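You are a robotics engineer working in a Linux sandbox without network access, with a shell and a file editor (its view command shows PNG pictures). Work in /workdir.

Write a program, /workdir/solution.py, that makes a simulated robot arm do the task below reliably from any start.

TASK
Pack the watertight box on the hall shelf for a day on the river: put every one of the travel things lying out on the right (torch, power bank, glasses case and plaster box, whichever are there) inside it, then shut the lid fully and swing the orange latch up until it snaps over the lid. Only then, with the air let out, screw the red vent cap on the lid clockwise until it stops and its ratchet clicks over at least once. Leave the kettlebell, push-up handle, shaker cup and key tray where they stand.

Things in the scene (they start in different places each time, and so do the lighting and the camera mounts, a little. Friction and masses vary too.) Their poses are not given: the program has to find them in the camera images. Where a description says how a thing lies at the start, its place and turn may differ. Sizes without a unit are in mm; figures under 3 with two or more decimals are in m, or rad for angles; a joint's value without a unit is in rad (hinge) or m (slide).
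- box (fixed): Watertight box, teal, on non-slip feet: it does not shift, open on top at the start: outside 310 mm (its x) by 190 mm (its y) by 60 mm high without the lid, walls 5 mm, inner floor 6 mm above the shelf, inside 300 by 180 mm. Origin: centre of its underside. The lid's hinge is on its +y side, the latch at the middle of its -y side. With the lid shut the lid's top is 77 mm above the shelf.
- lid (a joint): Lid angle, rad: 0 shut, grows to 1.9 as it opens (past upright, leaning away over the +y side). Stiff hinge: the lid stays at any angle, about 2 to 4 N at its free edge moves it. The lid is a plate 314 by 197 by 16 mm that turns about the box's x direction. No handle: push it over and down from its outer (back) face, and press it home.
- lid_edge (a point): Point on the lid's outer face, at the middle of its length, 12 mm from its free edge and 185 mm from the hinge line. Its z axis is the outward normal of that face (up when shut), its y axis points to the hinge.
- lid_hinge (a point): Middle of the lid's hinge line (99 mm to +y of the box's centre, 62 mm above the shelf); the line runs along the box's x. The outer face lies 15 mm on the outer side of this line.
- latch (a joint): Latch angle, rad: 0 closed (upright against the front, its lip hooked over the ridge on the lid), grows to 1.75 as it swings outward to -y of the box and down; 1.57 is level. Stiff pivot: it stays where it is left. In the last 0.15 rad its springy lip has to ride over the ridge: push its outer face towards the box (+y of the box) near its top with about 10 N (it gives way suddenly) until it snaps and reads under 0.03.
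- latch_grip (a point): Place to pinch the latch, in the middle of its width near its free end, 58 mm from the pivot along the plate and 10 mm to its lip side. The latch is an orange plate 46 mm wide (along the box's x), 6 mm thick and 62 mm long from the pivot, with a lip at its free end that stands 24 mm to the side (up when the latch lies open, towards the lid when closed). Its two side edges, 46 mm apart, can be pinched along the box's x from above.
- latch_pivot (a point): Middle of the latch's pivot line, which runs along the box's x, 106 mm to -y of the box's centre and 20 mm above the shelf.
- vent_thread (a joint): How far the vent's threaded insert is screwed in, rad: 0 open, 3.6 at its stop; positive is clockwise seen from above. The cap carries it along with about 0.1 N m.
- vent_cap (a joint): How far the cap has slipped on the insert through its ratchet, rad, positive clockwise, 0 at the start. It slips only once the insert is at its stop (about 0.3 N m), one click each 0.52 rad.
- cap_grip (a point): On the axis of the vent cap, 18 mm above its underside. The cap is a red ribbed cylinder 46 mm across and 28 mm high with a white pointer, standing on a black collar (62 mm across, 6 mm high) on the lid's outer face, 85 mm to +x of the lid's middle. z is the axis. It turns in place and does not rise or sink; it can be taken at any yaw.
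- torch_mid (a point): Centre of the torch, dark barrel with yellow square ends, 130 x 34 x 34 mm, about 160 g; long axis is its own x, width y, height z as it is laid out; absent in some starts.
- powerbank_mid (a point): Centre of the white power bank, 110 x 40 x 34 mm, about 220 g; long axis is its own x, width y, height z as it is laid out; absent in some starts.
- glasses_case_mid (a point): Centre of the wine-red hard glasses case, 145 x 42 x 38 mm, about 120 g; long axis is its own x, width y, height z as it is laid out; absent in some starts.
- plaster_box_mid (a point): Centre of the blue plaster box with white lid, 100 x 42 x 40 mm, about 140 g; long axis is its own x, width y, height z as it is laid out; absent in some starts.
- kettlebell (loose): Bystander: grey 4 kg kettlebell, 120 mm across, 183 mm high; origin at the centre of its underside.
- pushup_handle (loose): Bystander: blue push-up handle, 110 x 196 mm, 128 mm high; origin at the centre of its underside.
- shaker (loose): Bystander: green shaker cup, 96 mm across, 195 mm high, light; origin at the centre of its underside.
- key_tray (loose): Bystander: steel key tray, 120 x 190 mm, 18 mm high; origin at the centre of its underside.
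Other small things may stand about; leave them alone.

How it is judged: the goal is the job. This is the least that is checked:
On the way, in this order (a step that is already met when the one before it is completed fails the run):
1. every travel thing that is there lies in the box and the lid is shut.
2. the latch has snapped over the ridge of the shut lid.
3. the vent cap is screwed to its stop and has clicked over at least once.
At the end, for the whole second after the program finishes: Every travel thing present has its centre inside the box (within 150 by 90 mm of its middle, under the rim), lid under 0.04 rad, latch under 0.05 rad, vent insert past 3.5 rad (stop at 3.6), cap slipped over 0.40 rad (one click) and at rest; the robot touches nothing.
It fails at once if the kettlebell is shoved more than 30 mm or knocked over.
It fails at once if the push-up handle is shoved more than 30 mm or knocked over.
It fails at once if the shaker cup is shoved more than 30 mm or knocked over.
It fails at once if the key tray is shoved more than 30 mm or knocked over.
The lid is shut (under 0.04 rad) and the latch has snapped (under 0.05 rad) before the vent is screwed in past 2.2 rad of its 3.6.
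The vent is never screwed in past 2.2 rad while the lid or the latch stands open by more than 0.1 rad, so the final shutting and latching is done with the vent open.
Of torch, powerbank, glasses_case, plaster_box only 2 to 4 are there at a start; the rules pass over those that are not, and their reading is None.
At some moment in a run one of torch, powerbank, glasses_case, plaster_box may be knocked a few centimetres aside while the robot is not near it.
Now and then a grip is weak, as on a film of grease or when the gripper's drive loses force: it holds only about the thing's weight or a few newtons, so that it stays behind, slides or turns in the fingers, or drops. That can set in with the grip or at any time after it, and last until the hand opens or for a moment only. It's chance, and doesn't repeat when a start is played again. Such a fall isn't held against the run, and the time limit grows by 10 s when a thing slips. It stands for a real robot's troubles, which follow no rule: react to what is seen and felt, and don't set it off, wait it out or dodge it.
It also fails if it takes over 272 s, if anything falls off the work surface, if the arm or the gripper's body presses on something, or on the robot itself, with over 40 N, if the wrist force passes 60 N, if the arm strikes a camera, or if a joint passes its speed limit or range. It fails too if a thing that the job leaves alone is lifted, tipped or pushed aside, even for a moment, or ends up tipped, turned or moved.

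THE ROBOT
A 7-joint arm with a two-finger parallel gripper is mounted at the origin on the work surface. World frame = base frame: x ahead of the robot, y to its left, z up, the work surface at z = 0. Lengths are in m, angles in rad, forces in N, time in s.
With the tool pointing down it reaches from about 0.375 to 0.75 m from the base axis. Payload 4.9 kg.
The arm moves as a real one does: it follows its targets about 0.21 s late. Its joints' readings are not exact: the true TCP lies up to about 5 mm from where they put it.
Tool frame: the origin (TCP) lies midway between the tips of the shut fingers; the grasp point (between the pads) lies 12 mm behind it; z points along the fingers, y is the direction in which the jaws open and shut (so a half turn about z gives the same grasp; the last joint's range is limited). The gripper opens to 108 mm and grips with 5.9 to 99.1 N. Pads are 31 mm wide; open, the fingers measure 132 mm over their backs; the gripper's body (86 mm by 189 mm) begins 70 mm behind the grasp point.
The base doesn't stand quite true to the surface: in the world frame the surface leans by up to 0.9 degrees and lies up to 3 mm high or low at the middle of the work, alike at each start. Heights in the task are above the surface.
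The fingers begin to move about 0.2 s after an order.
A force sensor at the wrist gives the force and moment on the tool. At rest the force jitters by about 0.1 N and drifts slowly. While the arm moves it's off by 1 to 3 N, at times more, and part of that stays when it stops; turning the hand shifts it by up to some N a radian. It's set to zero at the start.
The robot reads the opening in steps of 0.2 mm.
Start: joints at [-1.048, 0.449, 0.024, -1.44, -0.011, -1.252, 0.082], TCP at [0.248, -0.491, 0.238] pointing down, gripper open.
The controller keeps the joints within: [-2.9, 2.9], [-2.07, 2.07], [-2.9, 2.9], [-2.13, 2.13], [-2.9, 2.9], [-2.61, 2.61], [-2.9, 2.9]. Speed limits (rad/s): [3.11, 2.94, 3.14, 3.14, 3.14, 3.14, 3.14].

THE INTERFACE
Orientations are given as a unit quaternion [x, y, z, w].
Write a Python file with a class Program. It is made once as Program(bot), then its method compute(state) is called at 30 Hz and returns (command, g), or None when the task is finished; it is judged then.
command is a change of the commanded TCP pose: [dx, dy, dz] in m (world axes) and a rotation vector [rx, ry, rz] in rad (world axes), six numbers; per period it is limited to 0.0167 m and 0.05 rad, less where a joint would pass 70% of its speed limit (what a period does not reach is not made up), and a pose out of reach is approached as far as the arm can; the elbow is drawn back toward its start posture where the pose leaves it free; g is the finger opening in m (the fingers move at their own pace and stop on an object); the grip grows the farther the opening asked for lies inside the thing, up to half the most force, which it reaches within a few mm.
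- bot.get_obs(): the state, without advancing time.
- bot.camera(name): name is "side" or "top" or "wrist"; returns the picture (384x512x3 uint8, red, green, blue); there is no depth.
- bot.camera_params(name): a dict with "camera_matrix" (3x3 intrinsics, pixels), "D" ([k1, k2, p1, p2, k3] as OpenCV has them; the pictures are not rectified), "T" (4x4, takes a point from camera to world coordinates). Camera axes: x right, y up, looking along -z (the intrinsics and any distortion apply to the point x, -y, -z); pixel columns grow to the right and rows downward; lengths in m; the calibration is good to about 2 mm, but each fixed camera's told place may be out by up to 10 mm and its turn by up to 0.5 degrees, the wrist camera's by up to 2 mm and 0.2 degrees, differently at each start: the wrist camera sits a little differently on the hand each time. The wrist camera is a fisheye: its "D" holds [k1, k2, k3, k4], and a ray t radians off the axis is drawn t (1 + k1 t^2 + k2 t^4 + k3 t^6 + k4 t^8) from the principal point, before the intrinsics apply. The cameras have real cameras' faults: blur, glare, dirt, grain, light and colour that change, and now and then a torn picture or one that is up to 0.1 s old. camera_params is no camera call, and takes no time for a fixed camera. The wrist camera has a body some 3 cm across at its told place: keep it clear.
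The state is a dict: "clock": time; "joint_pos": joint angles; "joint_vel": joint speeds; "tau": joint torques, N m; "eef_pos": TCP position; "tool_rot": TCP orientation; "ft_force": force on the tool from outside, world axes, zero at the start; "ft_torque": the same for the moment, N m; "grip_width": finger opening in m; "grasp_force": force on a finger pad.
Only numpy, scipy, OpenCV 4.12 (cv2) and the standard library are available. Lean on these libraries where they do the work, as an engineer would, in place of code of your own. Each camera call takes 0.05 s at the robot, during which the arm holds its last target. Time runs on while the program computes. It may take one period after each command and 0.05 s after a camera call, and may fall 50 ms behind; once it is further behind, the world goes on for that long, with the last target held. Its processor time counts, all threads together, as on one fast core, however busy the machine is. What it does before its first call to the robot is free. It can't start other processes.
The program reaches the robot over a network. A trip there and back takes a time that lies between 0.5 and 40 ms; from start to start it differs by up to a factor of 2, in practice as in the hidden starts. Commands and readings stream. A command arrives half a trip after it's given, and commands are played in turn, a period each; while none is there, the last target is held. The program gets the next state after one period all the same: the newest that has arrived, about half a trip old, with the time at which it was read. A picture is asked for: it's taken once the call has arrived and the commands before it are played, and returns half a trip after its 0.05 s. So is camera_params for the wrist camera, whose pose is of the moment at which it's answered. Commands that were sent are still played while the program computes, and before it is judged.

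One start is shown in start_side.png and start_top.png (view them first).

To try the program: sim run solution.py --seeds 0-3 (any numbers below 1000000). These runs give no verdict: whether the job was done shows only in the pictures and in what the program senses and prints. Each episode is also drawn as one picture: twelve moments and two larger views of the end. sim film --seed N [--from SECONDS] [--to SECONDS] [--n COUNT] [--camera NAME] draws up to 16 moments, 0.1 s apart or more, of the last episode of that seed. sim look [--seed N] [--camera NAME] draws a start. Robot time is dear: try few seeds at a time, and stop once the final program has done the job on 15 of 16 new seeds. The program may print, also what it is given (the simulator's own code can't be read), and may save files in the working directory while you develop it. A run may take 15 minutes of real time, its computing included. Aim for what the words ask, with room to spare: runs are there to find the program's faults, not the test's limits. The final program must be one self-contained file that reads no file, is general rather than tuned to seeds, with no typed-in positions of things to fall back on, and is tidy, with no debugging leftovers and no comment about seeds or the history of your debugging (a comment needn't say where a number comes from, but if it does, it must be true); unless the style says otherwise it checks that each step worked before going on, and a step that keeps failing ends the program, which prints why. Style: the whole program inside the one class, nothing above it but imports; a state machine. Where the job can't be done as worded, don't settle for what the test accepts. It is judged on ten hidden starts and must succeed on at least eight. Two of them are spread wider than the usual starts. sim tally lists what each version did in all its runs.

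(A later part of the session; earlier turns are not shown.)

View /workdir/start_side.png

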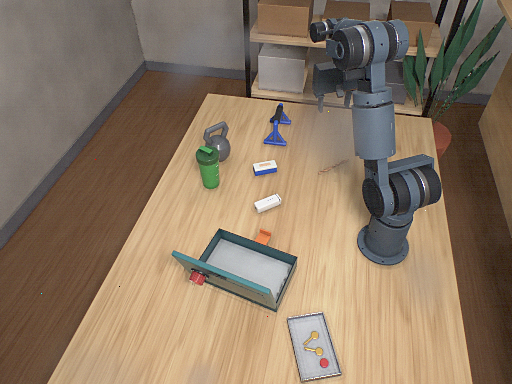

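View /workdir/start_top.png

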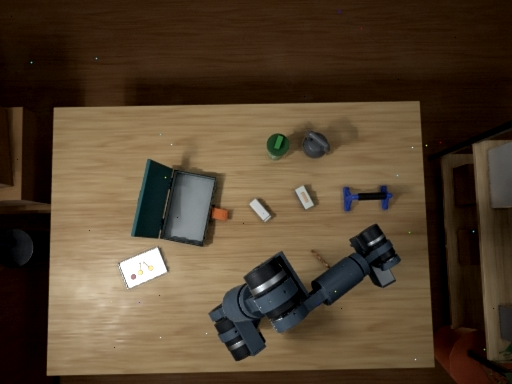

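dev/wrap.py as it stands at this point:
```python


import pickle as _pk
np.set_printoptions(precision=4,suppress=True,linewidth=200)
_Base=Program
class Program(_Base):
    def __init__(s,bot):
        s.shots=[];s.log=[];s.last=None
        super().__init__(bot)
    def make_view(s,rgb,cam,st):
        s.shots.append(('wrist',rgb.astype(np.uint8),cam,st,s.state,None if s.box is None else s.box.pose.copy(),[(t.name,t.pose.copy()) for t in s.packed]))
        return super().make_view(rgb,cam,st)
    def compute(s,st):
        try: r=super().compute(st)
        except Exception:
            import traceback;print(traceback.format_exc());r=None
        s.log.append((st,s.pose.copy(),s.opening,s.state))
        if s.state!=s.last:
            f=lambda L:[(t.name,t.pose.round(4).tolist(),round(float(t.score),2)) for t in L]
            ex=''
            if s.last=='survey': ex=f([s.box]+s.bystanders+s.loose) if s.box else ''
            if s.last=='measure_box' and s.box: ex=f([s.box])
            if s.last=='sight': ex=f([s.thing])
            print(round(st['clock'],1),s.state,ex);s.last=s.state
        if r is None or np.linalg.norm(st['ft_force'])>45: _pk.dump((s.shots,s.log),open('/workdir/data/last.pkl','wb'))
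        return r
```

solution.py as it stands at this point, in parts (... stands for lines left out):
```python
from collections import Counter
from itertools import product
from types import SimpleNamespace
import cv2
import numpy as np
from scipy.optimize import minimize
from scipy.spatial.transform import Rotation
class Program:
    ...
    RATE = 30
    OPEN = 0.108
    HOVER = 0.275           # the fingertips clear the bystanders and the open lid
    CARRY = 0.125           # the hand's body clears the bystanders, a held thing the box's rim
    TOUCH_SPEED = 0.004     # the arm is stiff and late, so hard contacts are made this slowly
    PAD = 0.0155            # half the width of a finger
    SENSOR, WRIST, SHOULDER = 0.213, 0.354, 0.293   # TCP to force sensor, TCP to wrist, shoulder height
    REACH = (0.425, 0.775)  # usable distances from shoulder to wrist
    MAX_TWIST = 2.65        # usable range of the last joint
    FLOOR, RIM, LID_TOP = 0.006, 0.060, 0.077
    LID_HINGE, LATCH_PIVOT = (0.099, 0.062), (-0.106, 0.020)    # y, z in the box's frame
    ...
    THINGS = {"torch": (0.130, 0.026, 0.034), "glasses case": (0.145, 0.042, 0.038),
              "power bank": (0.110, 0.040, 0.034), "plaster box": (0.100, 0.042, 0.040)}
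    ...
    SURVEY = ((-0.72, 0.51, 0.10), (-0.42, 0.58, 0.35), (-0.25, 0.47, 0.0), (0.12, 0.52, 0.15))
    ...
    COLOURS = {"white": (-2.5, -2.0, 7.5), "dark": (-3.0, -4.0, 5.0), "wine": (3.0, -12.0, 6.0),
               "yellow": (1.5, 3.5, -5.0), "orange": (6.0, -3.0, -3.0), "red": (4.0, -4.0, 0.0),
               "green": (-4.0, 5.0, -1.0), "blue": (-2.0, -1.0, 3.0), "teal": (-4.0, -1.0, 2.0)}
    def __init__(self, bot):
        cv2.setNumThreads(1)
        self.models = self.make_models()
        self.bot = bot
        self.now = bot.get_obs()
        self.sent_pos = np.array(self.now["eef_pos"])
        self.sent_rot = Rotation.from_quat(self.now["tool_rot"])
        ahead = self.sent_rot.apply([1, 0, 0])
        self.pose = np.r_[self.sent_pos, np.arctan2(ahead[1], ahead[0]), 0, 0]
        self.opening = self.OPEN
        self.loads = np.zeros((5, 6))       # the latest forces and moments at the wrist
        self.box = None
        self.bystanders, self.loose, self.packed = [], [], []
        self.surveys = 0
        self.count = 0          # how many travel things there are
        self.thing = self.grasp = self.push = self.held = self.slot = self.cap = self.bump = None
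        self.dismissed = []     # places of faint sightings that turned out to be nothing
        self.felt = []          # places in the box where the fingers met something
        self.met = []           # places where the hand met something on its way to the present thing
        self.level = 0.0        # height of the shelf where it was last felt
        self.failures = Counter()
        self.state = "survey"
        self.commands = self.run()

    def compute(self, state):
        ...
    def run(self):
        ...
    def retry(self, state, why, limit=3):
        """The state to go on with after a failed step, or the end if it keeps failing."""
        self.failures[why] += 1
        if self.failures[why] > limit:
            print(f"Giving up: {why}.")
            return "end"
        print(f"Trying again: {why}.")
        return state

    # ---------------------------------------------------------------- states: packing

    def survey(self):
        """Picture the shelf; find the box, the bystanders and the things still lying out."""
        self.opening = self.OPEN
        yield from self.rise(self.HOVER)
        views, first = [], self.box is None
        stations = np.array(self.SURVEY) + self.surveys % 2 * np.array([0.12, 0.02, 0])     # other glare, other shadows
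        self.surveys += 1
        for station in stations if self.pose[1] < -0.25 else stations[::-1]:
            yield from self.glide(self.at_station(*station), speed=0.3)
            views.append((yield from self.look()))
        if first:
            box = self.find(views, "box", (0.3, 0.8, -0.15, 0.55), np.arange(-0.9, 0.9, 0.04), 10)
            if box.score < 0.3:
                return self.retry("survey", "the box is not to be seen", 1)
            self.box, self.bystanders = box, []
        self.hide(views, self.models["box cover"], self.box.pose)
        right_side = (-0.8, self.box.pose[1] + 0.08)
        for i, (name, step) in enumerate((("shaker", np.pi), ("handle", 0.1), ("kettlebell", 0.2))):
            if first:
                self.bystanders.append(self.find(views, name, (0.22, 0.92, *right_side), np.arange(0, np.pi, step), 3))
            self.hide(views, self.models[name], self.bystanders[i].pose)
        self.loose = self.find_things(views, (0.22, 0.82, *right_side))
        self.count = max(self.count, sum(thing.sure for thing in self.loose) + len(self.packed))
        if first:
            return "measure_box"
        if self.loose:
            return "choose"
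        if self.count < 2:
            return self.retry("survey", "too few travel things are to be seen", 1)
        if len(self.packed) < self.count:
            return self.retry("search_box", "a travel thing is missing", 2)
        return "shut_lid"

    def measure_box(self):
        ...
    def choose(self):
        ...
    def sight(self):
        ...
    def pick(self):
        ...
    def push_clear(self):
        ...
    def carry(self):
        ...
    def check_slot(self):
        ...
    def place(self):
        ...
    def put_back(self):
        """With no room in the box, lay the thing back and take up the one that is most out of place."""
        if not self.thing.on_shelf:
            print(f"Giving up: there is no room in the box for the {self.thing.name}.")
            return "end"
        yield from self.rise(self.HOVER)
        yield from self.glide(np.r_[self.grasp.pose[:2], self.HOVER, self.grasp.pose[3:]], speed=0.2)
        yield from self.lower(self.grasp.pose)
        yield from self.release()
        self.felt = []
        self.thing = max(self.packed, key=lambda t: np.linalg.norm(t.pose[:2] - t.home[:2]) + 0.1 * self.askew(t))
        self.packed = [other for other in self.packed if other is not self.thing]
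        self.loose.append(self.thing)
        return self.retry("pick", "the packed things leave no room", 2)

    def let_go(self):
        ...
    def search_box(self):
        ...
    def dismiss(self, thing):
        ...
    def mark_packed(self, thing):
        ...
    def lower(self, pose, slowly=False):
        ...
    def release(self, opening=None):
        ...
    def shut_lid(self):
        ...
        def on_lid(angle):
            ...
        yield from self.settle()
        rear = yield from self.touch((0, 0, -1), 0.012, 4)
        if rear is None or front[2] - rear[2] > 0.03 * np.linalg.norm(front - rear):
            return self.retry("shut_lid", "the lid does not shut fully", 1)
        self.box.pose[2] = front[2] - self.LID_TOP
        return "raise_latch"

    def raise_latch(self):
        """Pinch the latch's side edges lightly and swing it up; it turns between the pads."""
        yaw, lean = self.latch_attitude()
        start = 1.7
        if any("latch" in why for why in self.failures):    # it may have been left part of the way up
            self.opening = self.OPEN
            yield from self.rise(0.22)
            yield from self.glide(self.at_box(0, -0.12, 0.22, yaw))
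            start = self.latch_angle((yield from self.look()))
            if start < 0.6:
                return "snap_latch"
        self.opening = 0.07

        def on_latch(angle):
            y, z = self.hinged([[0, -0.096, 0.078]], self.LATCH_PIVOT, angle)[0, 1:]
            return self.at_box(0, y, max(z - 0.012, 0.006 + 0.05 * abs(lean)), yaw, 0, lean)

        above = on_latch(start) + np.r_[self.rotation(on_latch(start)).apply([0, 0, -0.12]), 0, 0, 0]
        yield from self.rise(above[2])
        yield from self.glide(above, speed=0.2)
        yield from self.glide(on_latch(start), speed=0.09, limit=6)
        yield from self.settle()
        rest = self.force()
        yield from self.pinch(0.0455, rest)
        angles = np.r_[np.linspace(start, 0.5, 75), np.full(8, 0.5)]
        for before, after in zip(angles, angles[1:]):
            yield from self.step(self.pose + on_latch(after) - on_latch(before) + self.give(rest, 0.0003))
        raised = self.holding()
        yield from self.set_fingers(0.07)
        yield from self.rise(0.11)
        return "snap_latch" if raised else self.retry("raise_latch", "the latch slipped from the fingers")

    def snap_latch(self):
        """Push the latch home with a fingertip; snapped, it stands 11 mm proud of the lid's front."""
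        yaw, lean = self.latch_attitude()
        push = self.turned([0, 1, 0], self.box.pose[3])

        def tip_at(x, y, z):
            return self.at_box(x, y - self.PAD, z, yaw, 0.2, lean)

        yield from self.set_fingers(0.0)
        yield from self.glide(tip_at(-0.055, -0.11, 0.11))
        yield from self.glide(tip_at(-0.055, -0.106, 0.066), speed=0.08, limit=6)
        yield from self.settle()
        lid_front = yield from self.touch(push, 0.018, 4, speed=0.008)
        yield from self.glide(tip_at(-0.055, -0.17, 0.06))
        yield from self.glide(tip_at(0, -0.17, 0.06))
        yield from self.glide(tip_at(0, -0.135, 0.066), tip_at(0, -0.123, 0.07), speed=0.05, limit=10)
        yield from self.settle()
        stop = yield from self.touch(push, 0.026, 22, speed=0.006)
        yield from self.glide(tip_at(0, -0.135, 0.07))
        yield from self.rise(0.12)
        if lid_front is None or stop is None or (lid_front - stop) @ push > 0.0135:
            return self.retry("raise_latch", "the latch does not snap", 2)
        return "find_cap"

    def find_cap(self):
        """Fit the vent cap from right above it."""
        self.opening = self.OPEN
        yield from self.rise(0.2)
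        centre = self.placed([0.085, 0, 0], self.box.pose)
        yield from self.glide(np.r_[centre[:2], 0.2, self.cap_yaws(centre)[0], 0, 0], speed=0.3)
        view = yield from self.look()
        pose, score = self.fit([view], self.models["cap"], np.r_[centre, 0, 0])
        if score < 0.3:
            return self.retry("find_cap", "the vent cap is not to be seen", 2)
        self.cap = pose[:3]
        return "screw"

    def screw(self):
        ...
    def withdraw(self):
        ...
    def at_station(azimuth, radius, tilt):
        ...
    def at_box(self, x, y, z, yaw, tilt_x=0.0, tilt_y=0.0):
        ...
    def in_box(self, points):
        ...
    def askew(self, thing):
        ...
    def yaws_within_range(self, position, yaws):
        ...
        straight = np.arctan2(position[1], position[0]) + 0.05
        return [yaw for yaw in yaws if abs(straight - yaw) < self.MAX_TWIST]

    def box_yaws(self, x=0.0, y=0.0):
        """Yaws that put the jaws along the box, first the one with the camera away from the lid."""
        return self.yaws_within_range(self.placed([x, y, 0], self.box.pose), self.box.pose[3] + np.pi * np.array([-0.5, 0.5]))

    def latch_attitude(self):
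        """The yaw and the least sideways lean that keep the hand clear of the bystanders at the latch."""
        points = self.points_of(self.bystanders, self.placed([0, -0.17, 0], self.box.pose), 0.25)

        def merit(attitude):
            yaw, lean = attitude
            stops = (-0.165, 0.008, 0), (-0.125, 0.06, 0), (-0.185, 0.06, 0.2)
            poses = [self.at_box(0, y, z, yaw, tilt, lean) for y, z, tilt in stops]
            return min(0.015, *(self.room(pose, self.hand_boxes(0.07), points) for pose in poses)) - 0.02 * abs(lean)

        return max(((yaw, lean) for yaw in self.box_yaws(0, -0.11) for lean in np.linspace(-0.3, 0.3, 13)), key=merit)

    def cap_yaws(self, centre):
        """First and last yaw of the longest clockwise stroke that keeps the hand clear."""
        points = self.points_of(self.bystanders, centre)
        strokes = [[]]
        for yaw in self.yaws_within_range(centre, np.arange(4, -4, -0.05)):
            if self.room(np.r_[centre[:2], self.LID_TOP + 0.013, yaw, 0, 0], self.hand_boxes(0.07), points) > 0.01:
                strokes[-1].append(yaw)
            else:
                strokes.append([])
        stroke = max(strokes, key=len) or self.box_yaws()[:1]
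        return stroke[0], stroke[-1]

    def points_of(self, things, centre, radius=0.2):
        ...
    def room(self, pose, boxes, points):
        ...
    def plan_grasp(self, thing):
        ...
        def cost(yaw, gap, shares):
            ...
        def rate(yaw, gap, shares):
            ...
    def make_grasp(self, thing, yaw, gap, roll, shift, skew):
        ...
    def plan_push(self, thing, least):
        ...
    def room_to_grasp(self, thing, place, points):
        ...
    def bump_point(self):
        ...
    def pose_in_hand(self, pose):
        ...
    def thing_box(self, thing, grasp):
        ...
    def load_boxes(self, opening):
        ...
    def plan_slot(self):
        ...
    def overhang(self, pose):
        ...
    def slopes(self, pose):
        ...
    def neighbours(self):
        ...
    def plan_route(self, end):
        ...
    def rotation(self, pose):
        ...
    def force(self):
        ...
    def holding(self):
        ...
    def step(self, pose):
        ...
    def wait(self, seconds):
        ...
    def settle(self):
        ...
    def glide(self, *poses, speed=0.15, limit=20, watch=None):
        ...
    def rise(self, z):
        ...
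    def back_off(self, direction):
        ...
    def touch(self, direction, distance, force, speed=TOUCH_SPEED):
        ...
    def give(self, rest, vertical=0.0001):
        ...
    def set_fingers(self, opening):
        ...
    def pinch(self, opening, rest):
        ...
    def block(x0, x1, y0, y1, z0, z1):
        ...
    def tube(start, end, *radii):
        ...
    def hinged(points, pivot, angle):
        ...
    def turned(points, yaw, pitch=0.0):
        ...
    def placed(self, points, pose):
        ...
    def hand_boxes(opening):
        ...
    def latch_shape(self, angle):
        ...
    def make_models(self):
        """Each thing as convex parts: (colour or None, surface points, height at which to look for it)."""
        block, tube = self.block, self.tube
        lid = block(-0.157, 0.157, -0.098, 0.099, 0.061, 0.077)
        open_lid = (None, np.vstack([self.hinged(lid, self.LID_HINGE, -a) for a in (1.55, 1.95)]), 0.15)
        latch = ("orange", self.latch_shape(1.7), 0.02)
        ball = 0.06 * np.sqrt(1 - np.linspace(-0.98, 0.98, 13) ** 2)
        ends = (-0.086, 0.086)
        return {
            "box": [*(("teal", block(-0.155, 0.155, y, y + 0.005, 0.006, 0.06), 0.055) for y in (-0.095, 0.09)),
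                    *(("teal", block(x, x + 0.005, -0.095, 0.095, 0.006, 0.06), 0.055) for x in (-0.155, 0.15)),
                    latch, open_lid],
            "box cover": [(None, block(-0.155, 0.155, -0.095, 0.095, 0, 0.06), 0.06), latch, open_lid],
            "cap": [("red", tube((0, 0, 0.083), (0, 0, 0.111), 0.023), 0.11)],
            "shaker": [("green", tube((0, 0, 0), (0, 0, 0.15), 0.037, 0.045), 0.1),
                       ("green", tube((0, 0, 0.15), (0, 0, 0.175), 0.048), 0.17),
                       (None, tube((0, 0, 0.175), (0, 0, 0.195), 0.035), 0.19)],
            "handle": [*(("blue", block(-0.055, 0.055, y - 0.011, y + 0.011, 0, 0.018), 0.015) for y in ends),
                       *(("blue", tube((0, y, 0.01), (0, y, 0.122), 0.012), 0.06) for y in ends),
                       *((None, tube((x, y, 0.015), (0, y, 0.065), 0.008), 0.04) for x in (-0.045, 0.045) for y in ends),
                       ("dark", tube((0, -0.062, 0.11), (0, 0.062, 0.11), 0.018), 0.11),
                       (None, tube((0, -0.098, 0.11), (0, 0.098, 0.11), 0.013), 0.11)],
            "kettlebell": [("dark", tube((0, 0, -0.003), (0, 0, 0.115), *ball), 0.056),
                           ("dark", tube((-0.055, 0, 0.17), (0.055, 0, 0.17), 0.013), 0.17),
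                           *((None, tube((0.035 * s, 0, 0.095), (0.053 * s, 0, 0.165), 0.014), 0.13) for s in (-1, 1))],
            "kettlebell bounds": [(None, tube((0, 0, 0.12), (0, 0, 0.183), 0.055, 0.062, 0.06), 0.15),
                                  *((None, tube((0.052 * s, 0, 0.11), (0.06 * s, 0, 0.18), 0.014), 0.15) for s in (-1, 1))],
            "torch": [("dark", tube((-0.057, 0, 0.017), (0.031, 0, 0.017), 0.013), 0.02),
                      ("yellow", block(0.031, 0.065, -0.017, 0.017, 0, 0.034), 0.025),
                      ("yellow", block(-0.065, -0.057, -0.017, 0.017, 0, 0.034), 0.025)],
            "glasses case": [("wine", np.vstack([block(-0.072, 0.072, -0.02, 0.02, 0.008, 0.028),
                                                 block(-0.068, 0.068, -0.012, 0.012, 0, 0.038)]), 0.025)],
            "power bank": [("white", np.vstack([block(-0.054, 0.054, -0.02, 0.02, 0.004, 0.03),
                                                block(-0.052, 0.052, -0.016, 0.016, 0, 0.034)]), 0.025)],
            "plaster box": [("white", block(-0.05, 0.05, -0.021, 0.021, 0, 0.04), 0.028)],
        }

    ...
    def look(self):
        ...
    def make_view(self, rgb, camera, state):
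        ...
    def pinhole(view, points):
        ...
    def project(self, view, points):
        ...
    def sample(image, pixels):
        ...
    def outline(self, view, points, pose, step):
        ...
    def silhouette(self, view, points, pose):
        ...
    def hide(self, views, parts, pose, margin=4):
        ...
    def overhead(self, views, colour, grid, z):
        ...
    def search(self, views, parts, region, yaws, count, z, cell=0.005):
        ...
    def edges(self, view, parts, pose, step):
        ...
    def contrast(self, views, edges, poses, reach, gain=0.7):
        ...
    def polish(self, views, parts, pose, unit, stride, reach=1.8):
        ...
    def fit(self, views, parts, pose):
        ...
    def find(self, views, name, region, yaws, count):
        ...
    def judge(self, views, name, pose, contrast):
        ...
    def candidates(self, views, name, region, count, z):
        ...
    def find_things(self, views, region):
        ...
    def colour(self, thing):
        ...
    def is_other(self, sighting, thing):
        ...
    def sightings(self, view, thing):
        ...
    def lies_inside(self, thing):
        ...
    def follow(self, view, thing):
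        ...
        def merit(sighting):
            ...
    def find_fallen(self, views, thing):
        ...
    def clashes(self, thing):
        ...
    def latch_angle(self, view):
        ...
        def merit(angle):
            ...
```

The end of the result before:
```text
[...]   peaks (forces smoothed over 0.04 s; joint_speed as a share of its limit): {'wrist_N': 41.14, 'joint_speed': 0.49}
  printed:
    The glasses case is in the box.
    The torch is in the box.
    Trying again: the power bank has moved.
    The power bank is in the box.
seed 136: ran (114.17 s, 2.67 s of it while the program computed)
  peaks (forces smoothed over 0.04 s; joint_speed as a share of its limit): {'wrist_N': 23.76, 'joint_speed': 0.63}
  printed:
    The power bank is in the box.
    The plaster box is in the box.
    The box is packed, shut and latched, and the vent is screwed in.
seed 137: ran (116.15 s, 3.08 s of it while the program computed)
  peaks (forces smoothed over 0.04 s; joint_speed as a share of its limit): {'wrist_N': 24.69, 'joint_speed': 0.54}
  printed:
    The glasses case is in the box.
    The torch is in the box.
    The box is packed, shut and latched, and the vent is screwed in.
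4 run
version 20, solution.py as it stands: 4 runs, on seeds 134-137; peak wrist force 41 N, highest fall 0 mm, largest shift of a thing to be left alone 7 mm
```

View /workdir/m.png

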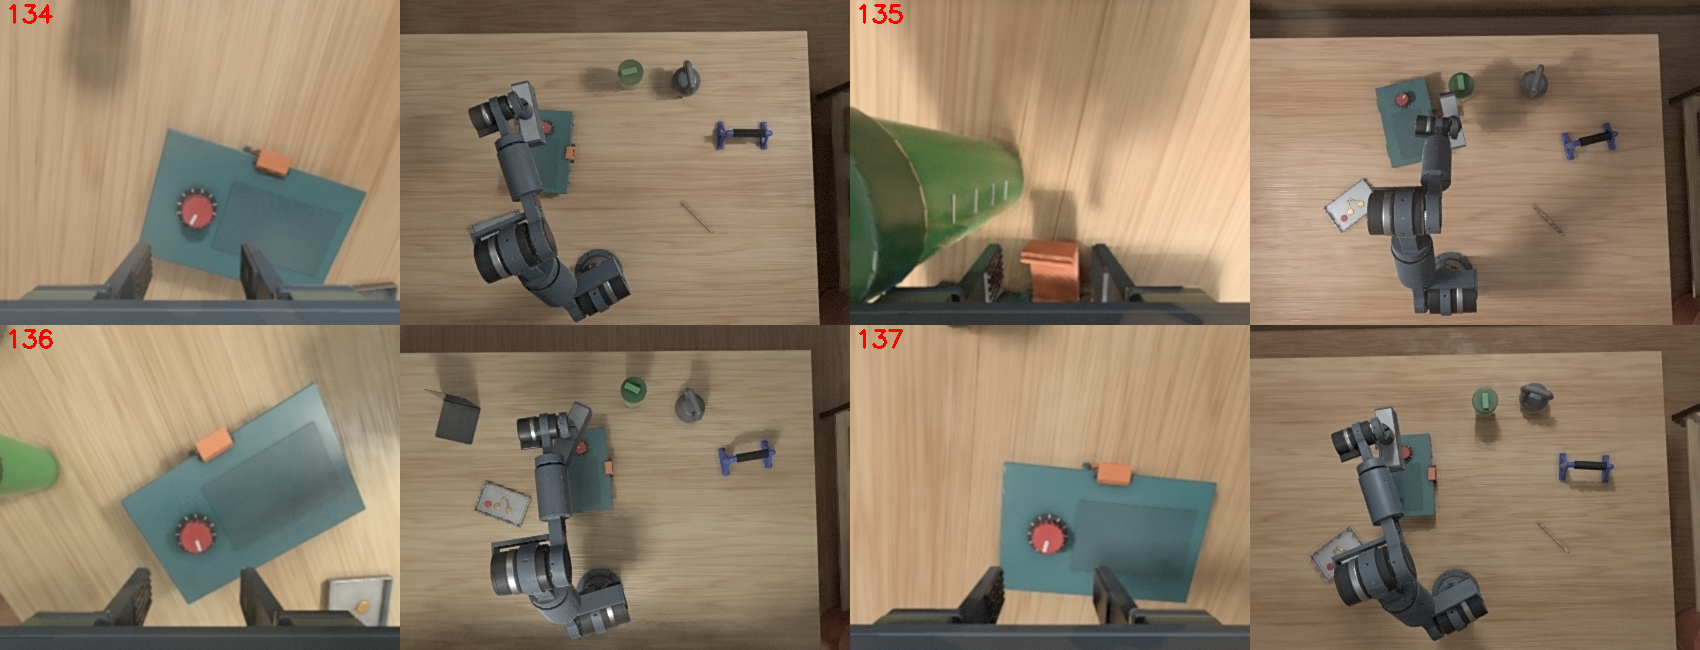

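```bash
cd /workdir && sim film --seed 135 --from 100.5 --to 103.8 --n 8 --camera side; cp $(ls -t pics/part_*_135.png | head -1) m.png; sim film --seed 135 --from 100.5 --to 103.8 --n 8 --camera wrist; cp $(ls -t pics/part_*_135.png | head -1) m2.png
cat solution.py dev/wrap.py | sed 's/^        s.log.append((st,/        if s.state=="choose": r=None\n&/; s/if s.state=="choose"/if s.last=="measure_box" and s.state!="measure_box"/' > dev/run.py && sim run dev/run.py --seeds 135 && mv data/last.pkl data/r135.pkl
```

View /workdir/m.png

View /workdir/m2.png

```text
picture: /workdir/pics/part_9_135.png
picture: /workdir/pics/part_10_135.png
seed 135: ran (13.77 s, 2.02 s of it while the program computed)
  peaks (forces smoothed over 0.04 s; joint_speed as a share of its limit): {'wrist_N': 2.08, 'joint_speed': 0.41}
  printed:
    0.0 survey 
    7.2 measure_box [('box', [0.5973, 0.1496, 0.0, 0.2176, 0.0], 0.54), ('shaker', [0.7098, -0.0511, 0.0, 0.0265, 0.0], 0.46), ('handle', [0.5187, -0.5549, 0.0, 0.2191, 0.0], 0.75), ('kettlebell', [0.7386, -0.3356, 0.0, 2.7717, 0.0], 0.6), ('power bank', [0.6135, -0.297, 0.0, 1.6653, 0.0], 0.83), ('glasses case', [0.4403, -0.0893, 0.0, 1.5466, 0.0], 0.77), ('torch', [0.5876, -0.1708, 0.0, 5.0752, 0.0], 0.69)]
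    12.0 sight [('box', [0.5986, 0.151, 0.0, 0.2146, 0.0], 0.54)]
seed 135 drawn, picture: /workdir/pics/film_77_135.png
1 run
```

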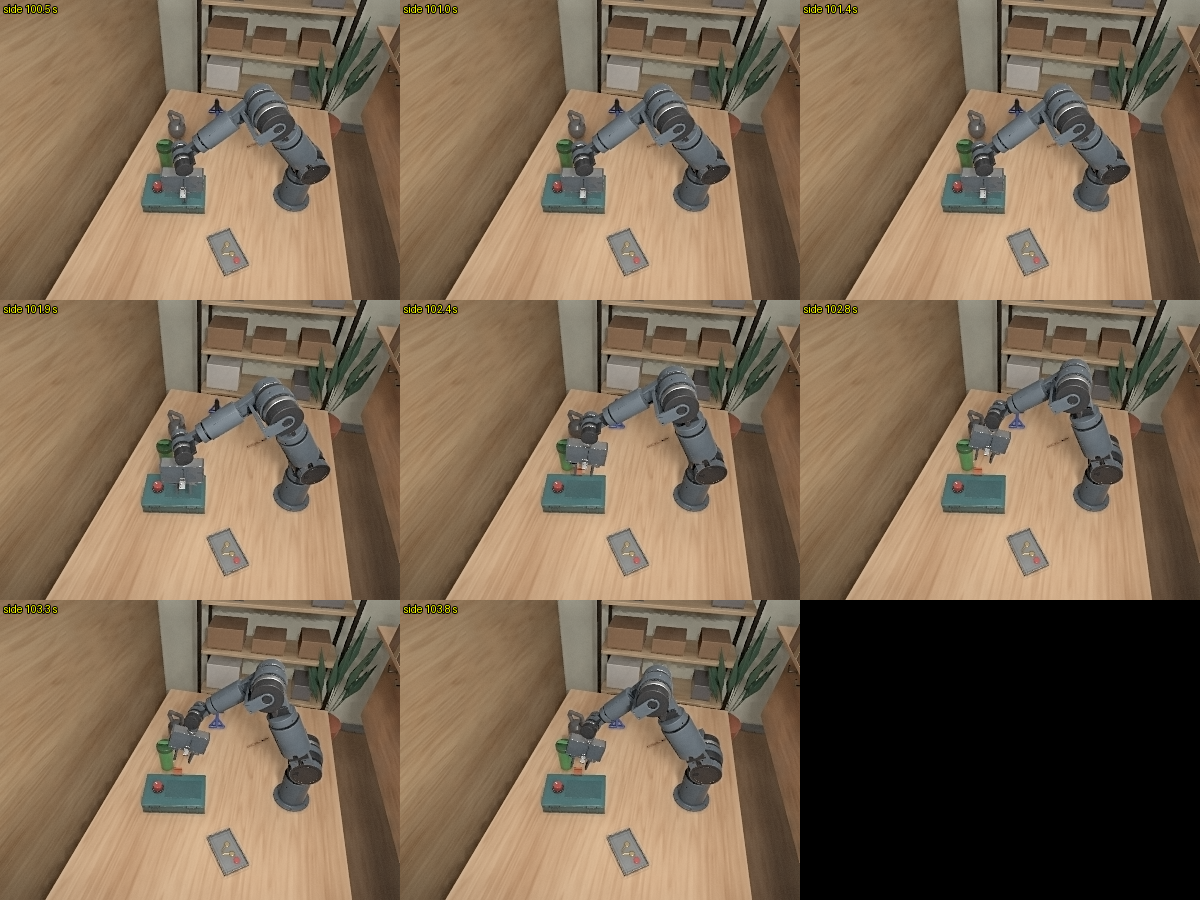

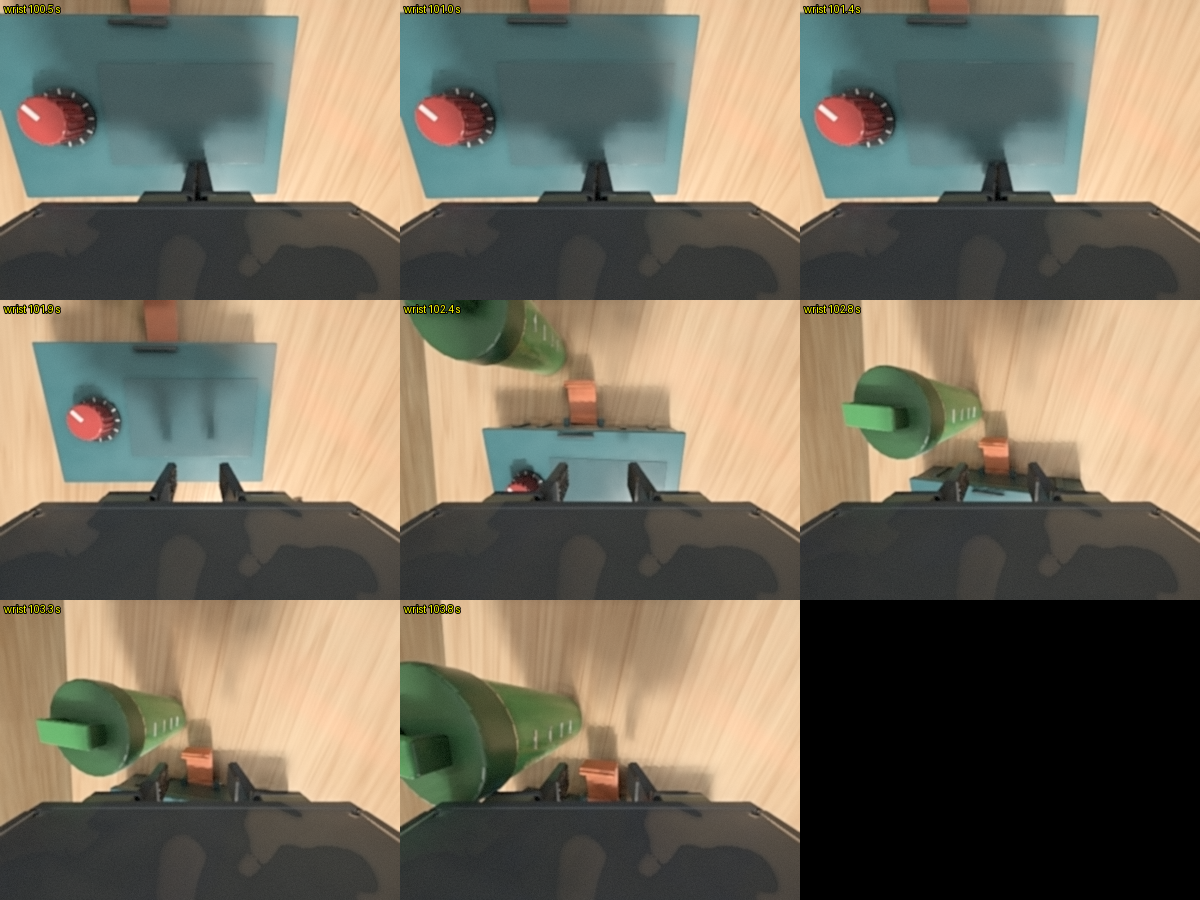

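```bash
cd /workdir && cat > dev/k135.py <<'EOF'
import pickle,numpy as np,sys,cv2
sys.path.insert(0,'/workdir')
import solution
np.set_printoptions(precision=4,suppress=True,linewidth=220)
ims=[]
for seed,q in ((135,[0.7098,-0.0511]),(131,[0.7967,-0.0946]),(116,[0.7211,-0.1009]),(118,[0.7326,-0.0948])):
    sh,log=pickle.load(open(f'/workdir/data/r{seed}.pkl','rb'))
    class B:
        def get_obs(s): return log[0][0]
    p=solution.Program(B());q=np.r_[q,0,0,0]
    for i,s in enumerate(sh[:12]):
        v=p.make_view(s[1].astype(float),s[2],s[3]);pose,sc=p.fit([v],p.models['shaker'],q)
        if sc>0.15: print(seed,i,s[4],((pose-q)[:2]*1000).round(1),round(sc,2),'cam dist',np.linalg.norm(v.T[:2,3]-q[:2]).round(2))
        if (seed==135 and i in (1,2,3,4)) or (seed==116 and i in (1,3,4,6)):
            im=cv2.resize(s[1][...,::-1],None,fx=2.5,fy=2.5,interpolation=cv2.INTER_CUBIC)
            for _,pts,_ in p.models['shaker']:
                px=p.project(v,p.placed(p.outline(v,pts,q,2),q));cv2.polylines(im,[np.int32((px+0.5)*2.5)],True,(0,0,255))
            c=p.project(v,p.placed([[0,0,0.13]],q))[0]*2.5
            ims.append(cv2.getRectSubPix(im,(450,450),tuple(map(float,c))))
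cv2.imwrite('/workdir/m.png',np.vstack([np.hstack(ims[:4]),np.hstack(ims[4:8])]))
EOF
python3 dev/k135.py
```

View /workdir/m.png

```text
135 0 survey [1.6 4.4] 0.36 cam dist 0.43
135 1 survey [-0.9  0.5] 0.4 cam dist 0.26
135 2 survey [2.6 0.9] 0.37 cam dist 0.2
135 3 survey [ 0.1 -0.8] 0.52 cam dist 0.18
135 4 measure_box [3.4 0.2] 0.34 cam dist 0.17
131 0 survey [2.2 2.4] 0.55 cam dist 0.46
131 1 survey [0.  0.5] 0.63 cam dist 0.3
131 3 survey [ 2.4 -2.6] 0.48 cam dist 0.28
131 4 measure_box [ 1.5 -4.2] 0.37 cam dist 0.32
131 5 sight [0.6 4.1] 0.58 cam dist 0.35
131 6 search_box [ 0.1 -3.4] 0.35 cam dist 0.24
131 7 search_box [ 5.6 -4.1] 0.48 cam dist 0.38
131 9 sight [2.4 1.9] 0.61 cam dist 0.26
131 10 check_slot [ 2.2 -3.8] 0.27 cam dist 0.3
131 11 sight [-2.9  3.7] 0.58 cam dist 0.36
116 0 survey [3.8 3.5] 0.4 cam dist 0.4
116 1 survey [-0.1  0.7] 0.38 cam dist 0.23
116 2 survey [4.  0.4] 0.29 cam dist 0.19
116 3 survey [-0.1 -1.8] 0.44 cam dist 0.23
116 6 sight [-3.7 -0.3] 0.51 cam dist 0.12
116 7 sight [-2.4 14.3] 0.22 cam dist 0.28
116 8 sight [-1.   3.5] 0.28 cam dist 0.32
116 9 survey [-0.1  0. ] 0.4 cam dist 0.33
116 10 survey [-1.1  0.5] 0.44 cam dist 0.16
116 11 survey [ 1.8 -1.1] 0.35 cam dist 0.16
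118 0 survey [3.2 3.5] 0.38 cam dist 0.42
118 1 survey [-0.1  1.9] 0.39 cam dist 0.24
118 2 survey [3.  0.1] 0.27 cam dist 0.2
118 3 survey [ 0.2 -1.6] 0.49 cam dist 0.23
118 4 measure_box [ 4.1 -1.4] 0.28 cam dist 0.31
118 5 sight [2.2 4.6] 0.37 cam dist 0.29
```

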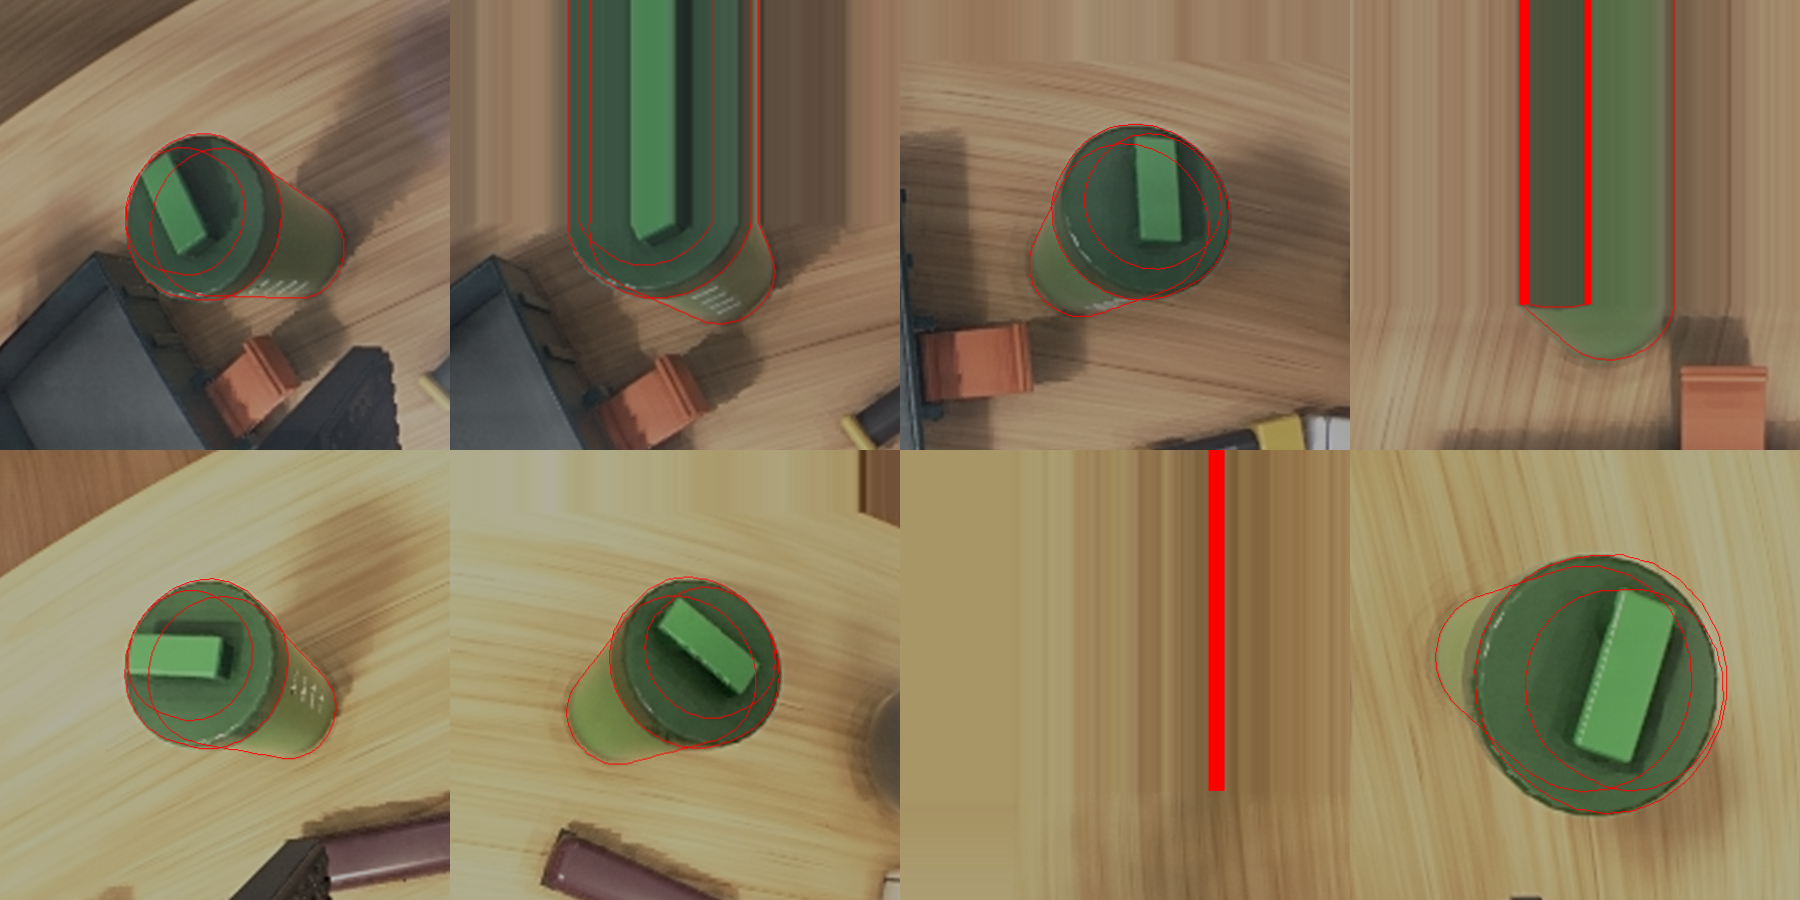

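```bash
cd /workdir && cp solution.py dev/v20.py && python3 - <<'EOF'
s=open('solution.py').read()
def rep(a,b):
    global s
    assert s.count(a)==1,(s.count(a),a)
    s=s.replace(a,b)
i=s.index('    def raise_latch(self):');j=s.index('    def find_cap(self):')
s=s[:i]+'''    def raise_latch(self):
        """Pinch the latch's side edges lightly and swing it up; it turns between the pads."""
        start = 1.7
        if any("latch" in why for why in self.failures):    # it may have been left part of the way up
            yield from self.rise(0.22)
            self.opening = self.OPEN
            yield from self.glide(self.at_box(0, -0.12, 0.22, self.box_yaws(0, -0.12)[0]))
            start = self.latch_angle((yield from self.look()))
            if start < 0.6:
                return "snap_latch"
        hold = self.plan_pinch(start)
        if hold is None:
            return self.give_up("there is no room for the hand at the latch")
        self.opening = 0.07
        path = np.array([self.on_latch(angle, *hold) for angle in np.r_[np.linspace(start, 0.5, 75), np.full(8, 0.5)]])
        above = path[0] + np.r_[self.rotation(path[0]).apply([0, 0, -0.17]), 0, 0, 0]
        yield from self.rise(above[2])
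        yield from self.glide(above, speed=0.2)
        if not (yield from self.glide(path[0], speed=0.09, limit=6)):
            yield from self.glide(above)
            return self.retry("raise_latch", "the hand met something at the latch", 1)
        yield from self.settle()
        rest = self.force()
        yield from self.pinch(0.0455, rest)
        for move in np.diff(path, axis=0):
            yield from self.step(self.pose + move + self.give(rest, 0.0003))
        raised = self.holding()
        yield from self.set_fingers(0.07)
        yield from self.rise(0.18)
        return "snap_latch" if raised else self.retry("raise_latch", "the latch slipped from the fingers")

    def snap_latch(self):
        """Push the latch home with a fingertip; snapped, it stands 11 mm proud of the lid's front."""
        stops = self.plan_snap()
        if stops is None:
            return self.give_up("there is no room for the hand at the latch")
        above, at_lid, aside, behind, part_way, at_latch, backed_off, clear = stops
        push = self.turned([0, 1, 0], self.box.pose[3])
        yield from self.set_fingers(0.0)
        yield from self.glide(above)
        yield from self.glide(at_lid, speed=0.08, limit=6)
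        yield from self.settle()
        lid_front = yield from self.touch(push, 0.02, 4, speed=0.008)
        yield from self.glide(aside)
        yield from self.glide(behind, speed=0.08, limit=8)
        yield from self.glide(part_way, at_latch, speed=0.05, limit=10)
        yield from self.settle()
        stop = yield from self.touch(push, 0.026, 22, speed=0.006)
        yield from self.glide(backed_off)
        yield from self.glide(clear)
        if lid_front is None or stop is None or (lid_front - stop) @ push > 0.0135:
            return self.retry("raise_latch", "the latch does not snap", 2)
        return "find_cap"

'''+s[j:]
i=s.index('    def latch_attitude(self):');j=s.index('    def cap_yaws(self')
s=s[:i]+'''    def on_latch(self, angle, yaw, tilt, lean, radius):
        """Hand pose that pinches the latch at a radius from its pivot: by its lip, or further in by its plate."""
        closed = np.r_[0, self.LATCH_PIVOT] + (0, 0.010 if radius > 0.05 else 0.003, radius)
        _, y, z = self.hinged(closed, self.LATCH_PIVOT, angle)
        return self.at_box(0, y, max(z - 0.012, 0.005 + 0.045 * abs(lean) + 0.01 * abs(tilt)), yaw, tilt, lean)

    def plan_pinch(self, start):
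        """Yaw, tilt, lean and radius for raising the latch, or None. Only the lip is tall enough for much lean."""
        grips = [(lean, 0.058) for lean in np.linspace(-0.3, 0.3, 7)] + list(product((-0.1, 0, 0.1), (0.044, 0.036)))
        options = [(0.02 * (abs(lean) - tilt) + 0.2 * (0.058 - radius) + 0.0005 * abs(yaw - self.pose[3]), yaw, tilt, lean, radius)
                   for yaw, tilt, (lean, radius) in product(self.box_yaws(0, -0.11), np.linspace(0, -0.3, 7), grips)]
        return self.clearest(options, lambda *hold: [self.on_latch(angle, *hold) for angle in np.linspace(start, 0.5, 4)], 0.07)

    def plan_snap(self):
        """Hand poses that feel for the lid's front and then push the latch, at the same spot of the finger; or None."""
        def stops(yaw, tilt, lean, out):
            tips = ((-0.055, -0.11, 0.18), (-0.055, -0.107, 0.065), (-0.055, out, 0.06), (0, out, 0.06),
                    (0, -0.135, 0.066), (0, -0.123, 0.074), (0, -0.125, 0.074), (0, -0.125, 0.2))
            return [self.at_box(x, y - self.PAD + 0.015 * min(tilt, 0), z, yaw, tilt, lean) for x, y, z in tips]

        choices = product(self.box_yaws(0, -0.11), (0.2, 0, -0.15, -0.3), np.linspace(-0.4, 0.4, 5), (-0.17, -0.155))
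        options = [(0.01 * (abs(lean) + 0.2 - tilt) + 0.1 * (0.17 + out) + 0.0005 * abs(yaw - self.pose[3]), yaw, tilt, lean, out)
                   for yaw, tilt, lean, out in choices]
        best = self.clearest(options, stops, 0.0)
        return best and stops(*best)

    def clearest(self, options, path, opening):
        """Of options (cost, *arguments of the path), the arguments that best keep the hand clear at the latch, or None."""
        centre, boxes = self.placed([0, -0.12, 0], self.box.pose), self.hand_boxes(opening)
        off_limits = self.points_of(self.bystanders, centre, 0.3)
        shut_box = self.points_of([SimpleNamespace(name="shut box", pose=self.box.pose)], centre)
        best, best_merit, enough = None, -np.inf, 0.018
        for cost, *arguments in sorted(options):
            if best_merit >= enough - cost:
                break
            poses = path(*arguments)
            room = min(enough, *(self.room(pose, boxes, off_limits) for pose in poses))
            if room > 0.002 and room - cost > best_merit and all(self.room(pose, boxes, shut_box) > 0.004 for pose in poses):
                best, best_merit = arguments, room - cost
        return best

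'''+s[j:]
rep('''        if self.failures[why] > limit:
            print(f"Giving up: {why}.")
            return "end"
        print(f"Trying again: {why}.")
        return state
''','''        if self.failures[why] > limit:
            return self.give_up(why)
        print(f"Trying again: {why}.")
        return state

    @staticmethod
    def give_up(why):
        print(f"Giving up: {why}.")
        return "end"
''')
rep('''            print(f"Giving up: there is no room in the box for the {self.thing.name}.")
            return "end"
''','''            return self.give_up(f"there is no room in the box for the {self.thing.name}")
''')
rep('''            "cap": [("red", tube((0, 0, 0.083), (0, 0, 0.111), 0.023), 0.11)],
''','''            "shut box": [(None, lid, 0.07), (None, tube((0.085, 0, 0.077), (0.085, 0, 0.111), 0.023), 0.11)],
            "cap": [("red", tube((0, 0, 0.083), (0, 0, 0.111), 0.023), 0.11)],
''')
rep('''        self.opening = self.OPEN
        yield from self.rise(0.2)
        centre =''','''        self.opening = self.OPEN
        centre =''')
open('solution.py','w').write(s)
EOF
awk 'length>130{print FILENAME": "FNR": "length}' solution.py
cat > dev/lm.py <<'EOF'
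import numpy as np,sys,time
sys.path[:0]=['/workdir']
import solution
from types import SimpleNamespace as N
np.set_printoptions(precision=3,suppress=True,linewidth=220)
class B:
    def get_obs(s): return {"eef_pos":[0.248,-0.491,0.238],"tool_rot":[1,0,0,0]}
p=solution.Program(B())
def go(box,sh):
    p.box=N(name='box',pose=np.array(box,float));p.bystanders=[N(name='shaker',pose=np.r_[p.placed([*sh,0],p.box.pose),0,0])];p.pose[3]=box[3]-np.pi/2
    pts=p.points_of(p.bystanders,p.box.pose,1)
    t=time.time();h=p.plan_pinch(1.7);st=p.plan_snap();t=time.time()-t
    r1=h and min(p.room(p.on_latch(a,*h),p.hand_boxes(0.07),pts) for a in np.linspace(1.7,.5,13))
    r2=st and min(p.room(q,p.hand_boxes(0.0),pts) for a,b in zip(st,st[1:]) for q in np.linspace(a,b,6))
    return h,r1,st,r2,t
b=[0.5986,0.151,0,0.2146,0]
h,r1,st,r2,t=go(b,(0.0654,-0.221));print(np.array(h),r1,st[3],p.turned([*st[3][4:],0],-b[3]),r2,t)
for box in (b,[0.44,0.15,0,-0.3,0],[0.40,0.1,0,0.3,0],[0.62,0.27,0,-0.3,0],[0.48,0.22,0,0,0]):
    h,r1,st,r2,t=go(box,(0.25,-0.3));print(box,np.array(h),st[3],t)
for y in (-0.19,-0.21,-0.23,-0.25,-0.27,-0.3):
    print(y,end=': ')
    for x in (0,0.03,0.06,0.08,0.1,0.12,0.15):
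        h,r1,st,r2,t=go(b,(x,y));print('%4s/%-4s'%('-' if h is None else '%d%s'%(r1*1000,'p' if h[3]<0.05 else ''),'-' if st is None else int(r2*1000)),end=' ')
    print()
EOF
python3 dev/lm.py
```

```text
solution.py: 554: 131
None None [ 0.636 -0.02   0.06  -1.356 -0.336  0.132] [-0.3  0.2  0. ] 0.0024047717 0.5861830711364746
[0.5986, 0.151, 0, 0.2146, 0] [-1.356  0.     0.     0.058] [ 0.638 -0.03   0.06  -1.356  0.195  0.043] 0.010903596878051758
[0.44, 0.15, 0, -0.3, 0] [-1.871  0.     0.     0.058] [ 0.385 -0.027  0.06  -1.871  0.191 -0.059] 0.010655403137207031
[0.4, 0.1, 0, 0.3, 0] [-1.271  0.     0.     0.058] [ 0.455 -0.077  0.06  -1.271  0.191  0.059] 0.010506153106689453
[0.62, 0.27, 0, -0.3, 0] [-1.871  0.     0.     0.058] [ 0.565  0.093  0.06  -1.871  0.191 -0.059] 0.01042032241821289
[0.48, 0.22, 0, 0, 0] [-1.571  0.     0.     0.058] [ 0.48   0.035  0.06  -1.571  0.2    0.   ] 0.010758161544799805
-0.19:    -/-       -/-       -/-       -/-       -/2       5/15     18/24   
-0.21:    -/-       -/-       -/-       -/-      4p/7     12p/15     18/24   
-0.23:    -/-       -/4      4p/10    16p/12    22p/19     19/17     21/25   
-0.25:   9p/19     9p/19     9p/19     17/19     21/19     19/20     35/21   
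-0.27:  19p/24    19p/24     15/24     20/24     32/24     37/18     50/19   
-0.3:   21/33     21/33     21/33     20/19     38/19     57/23     77/39
```

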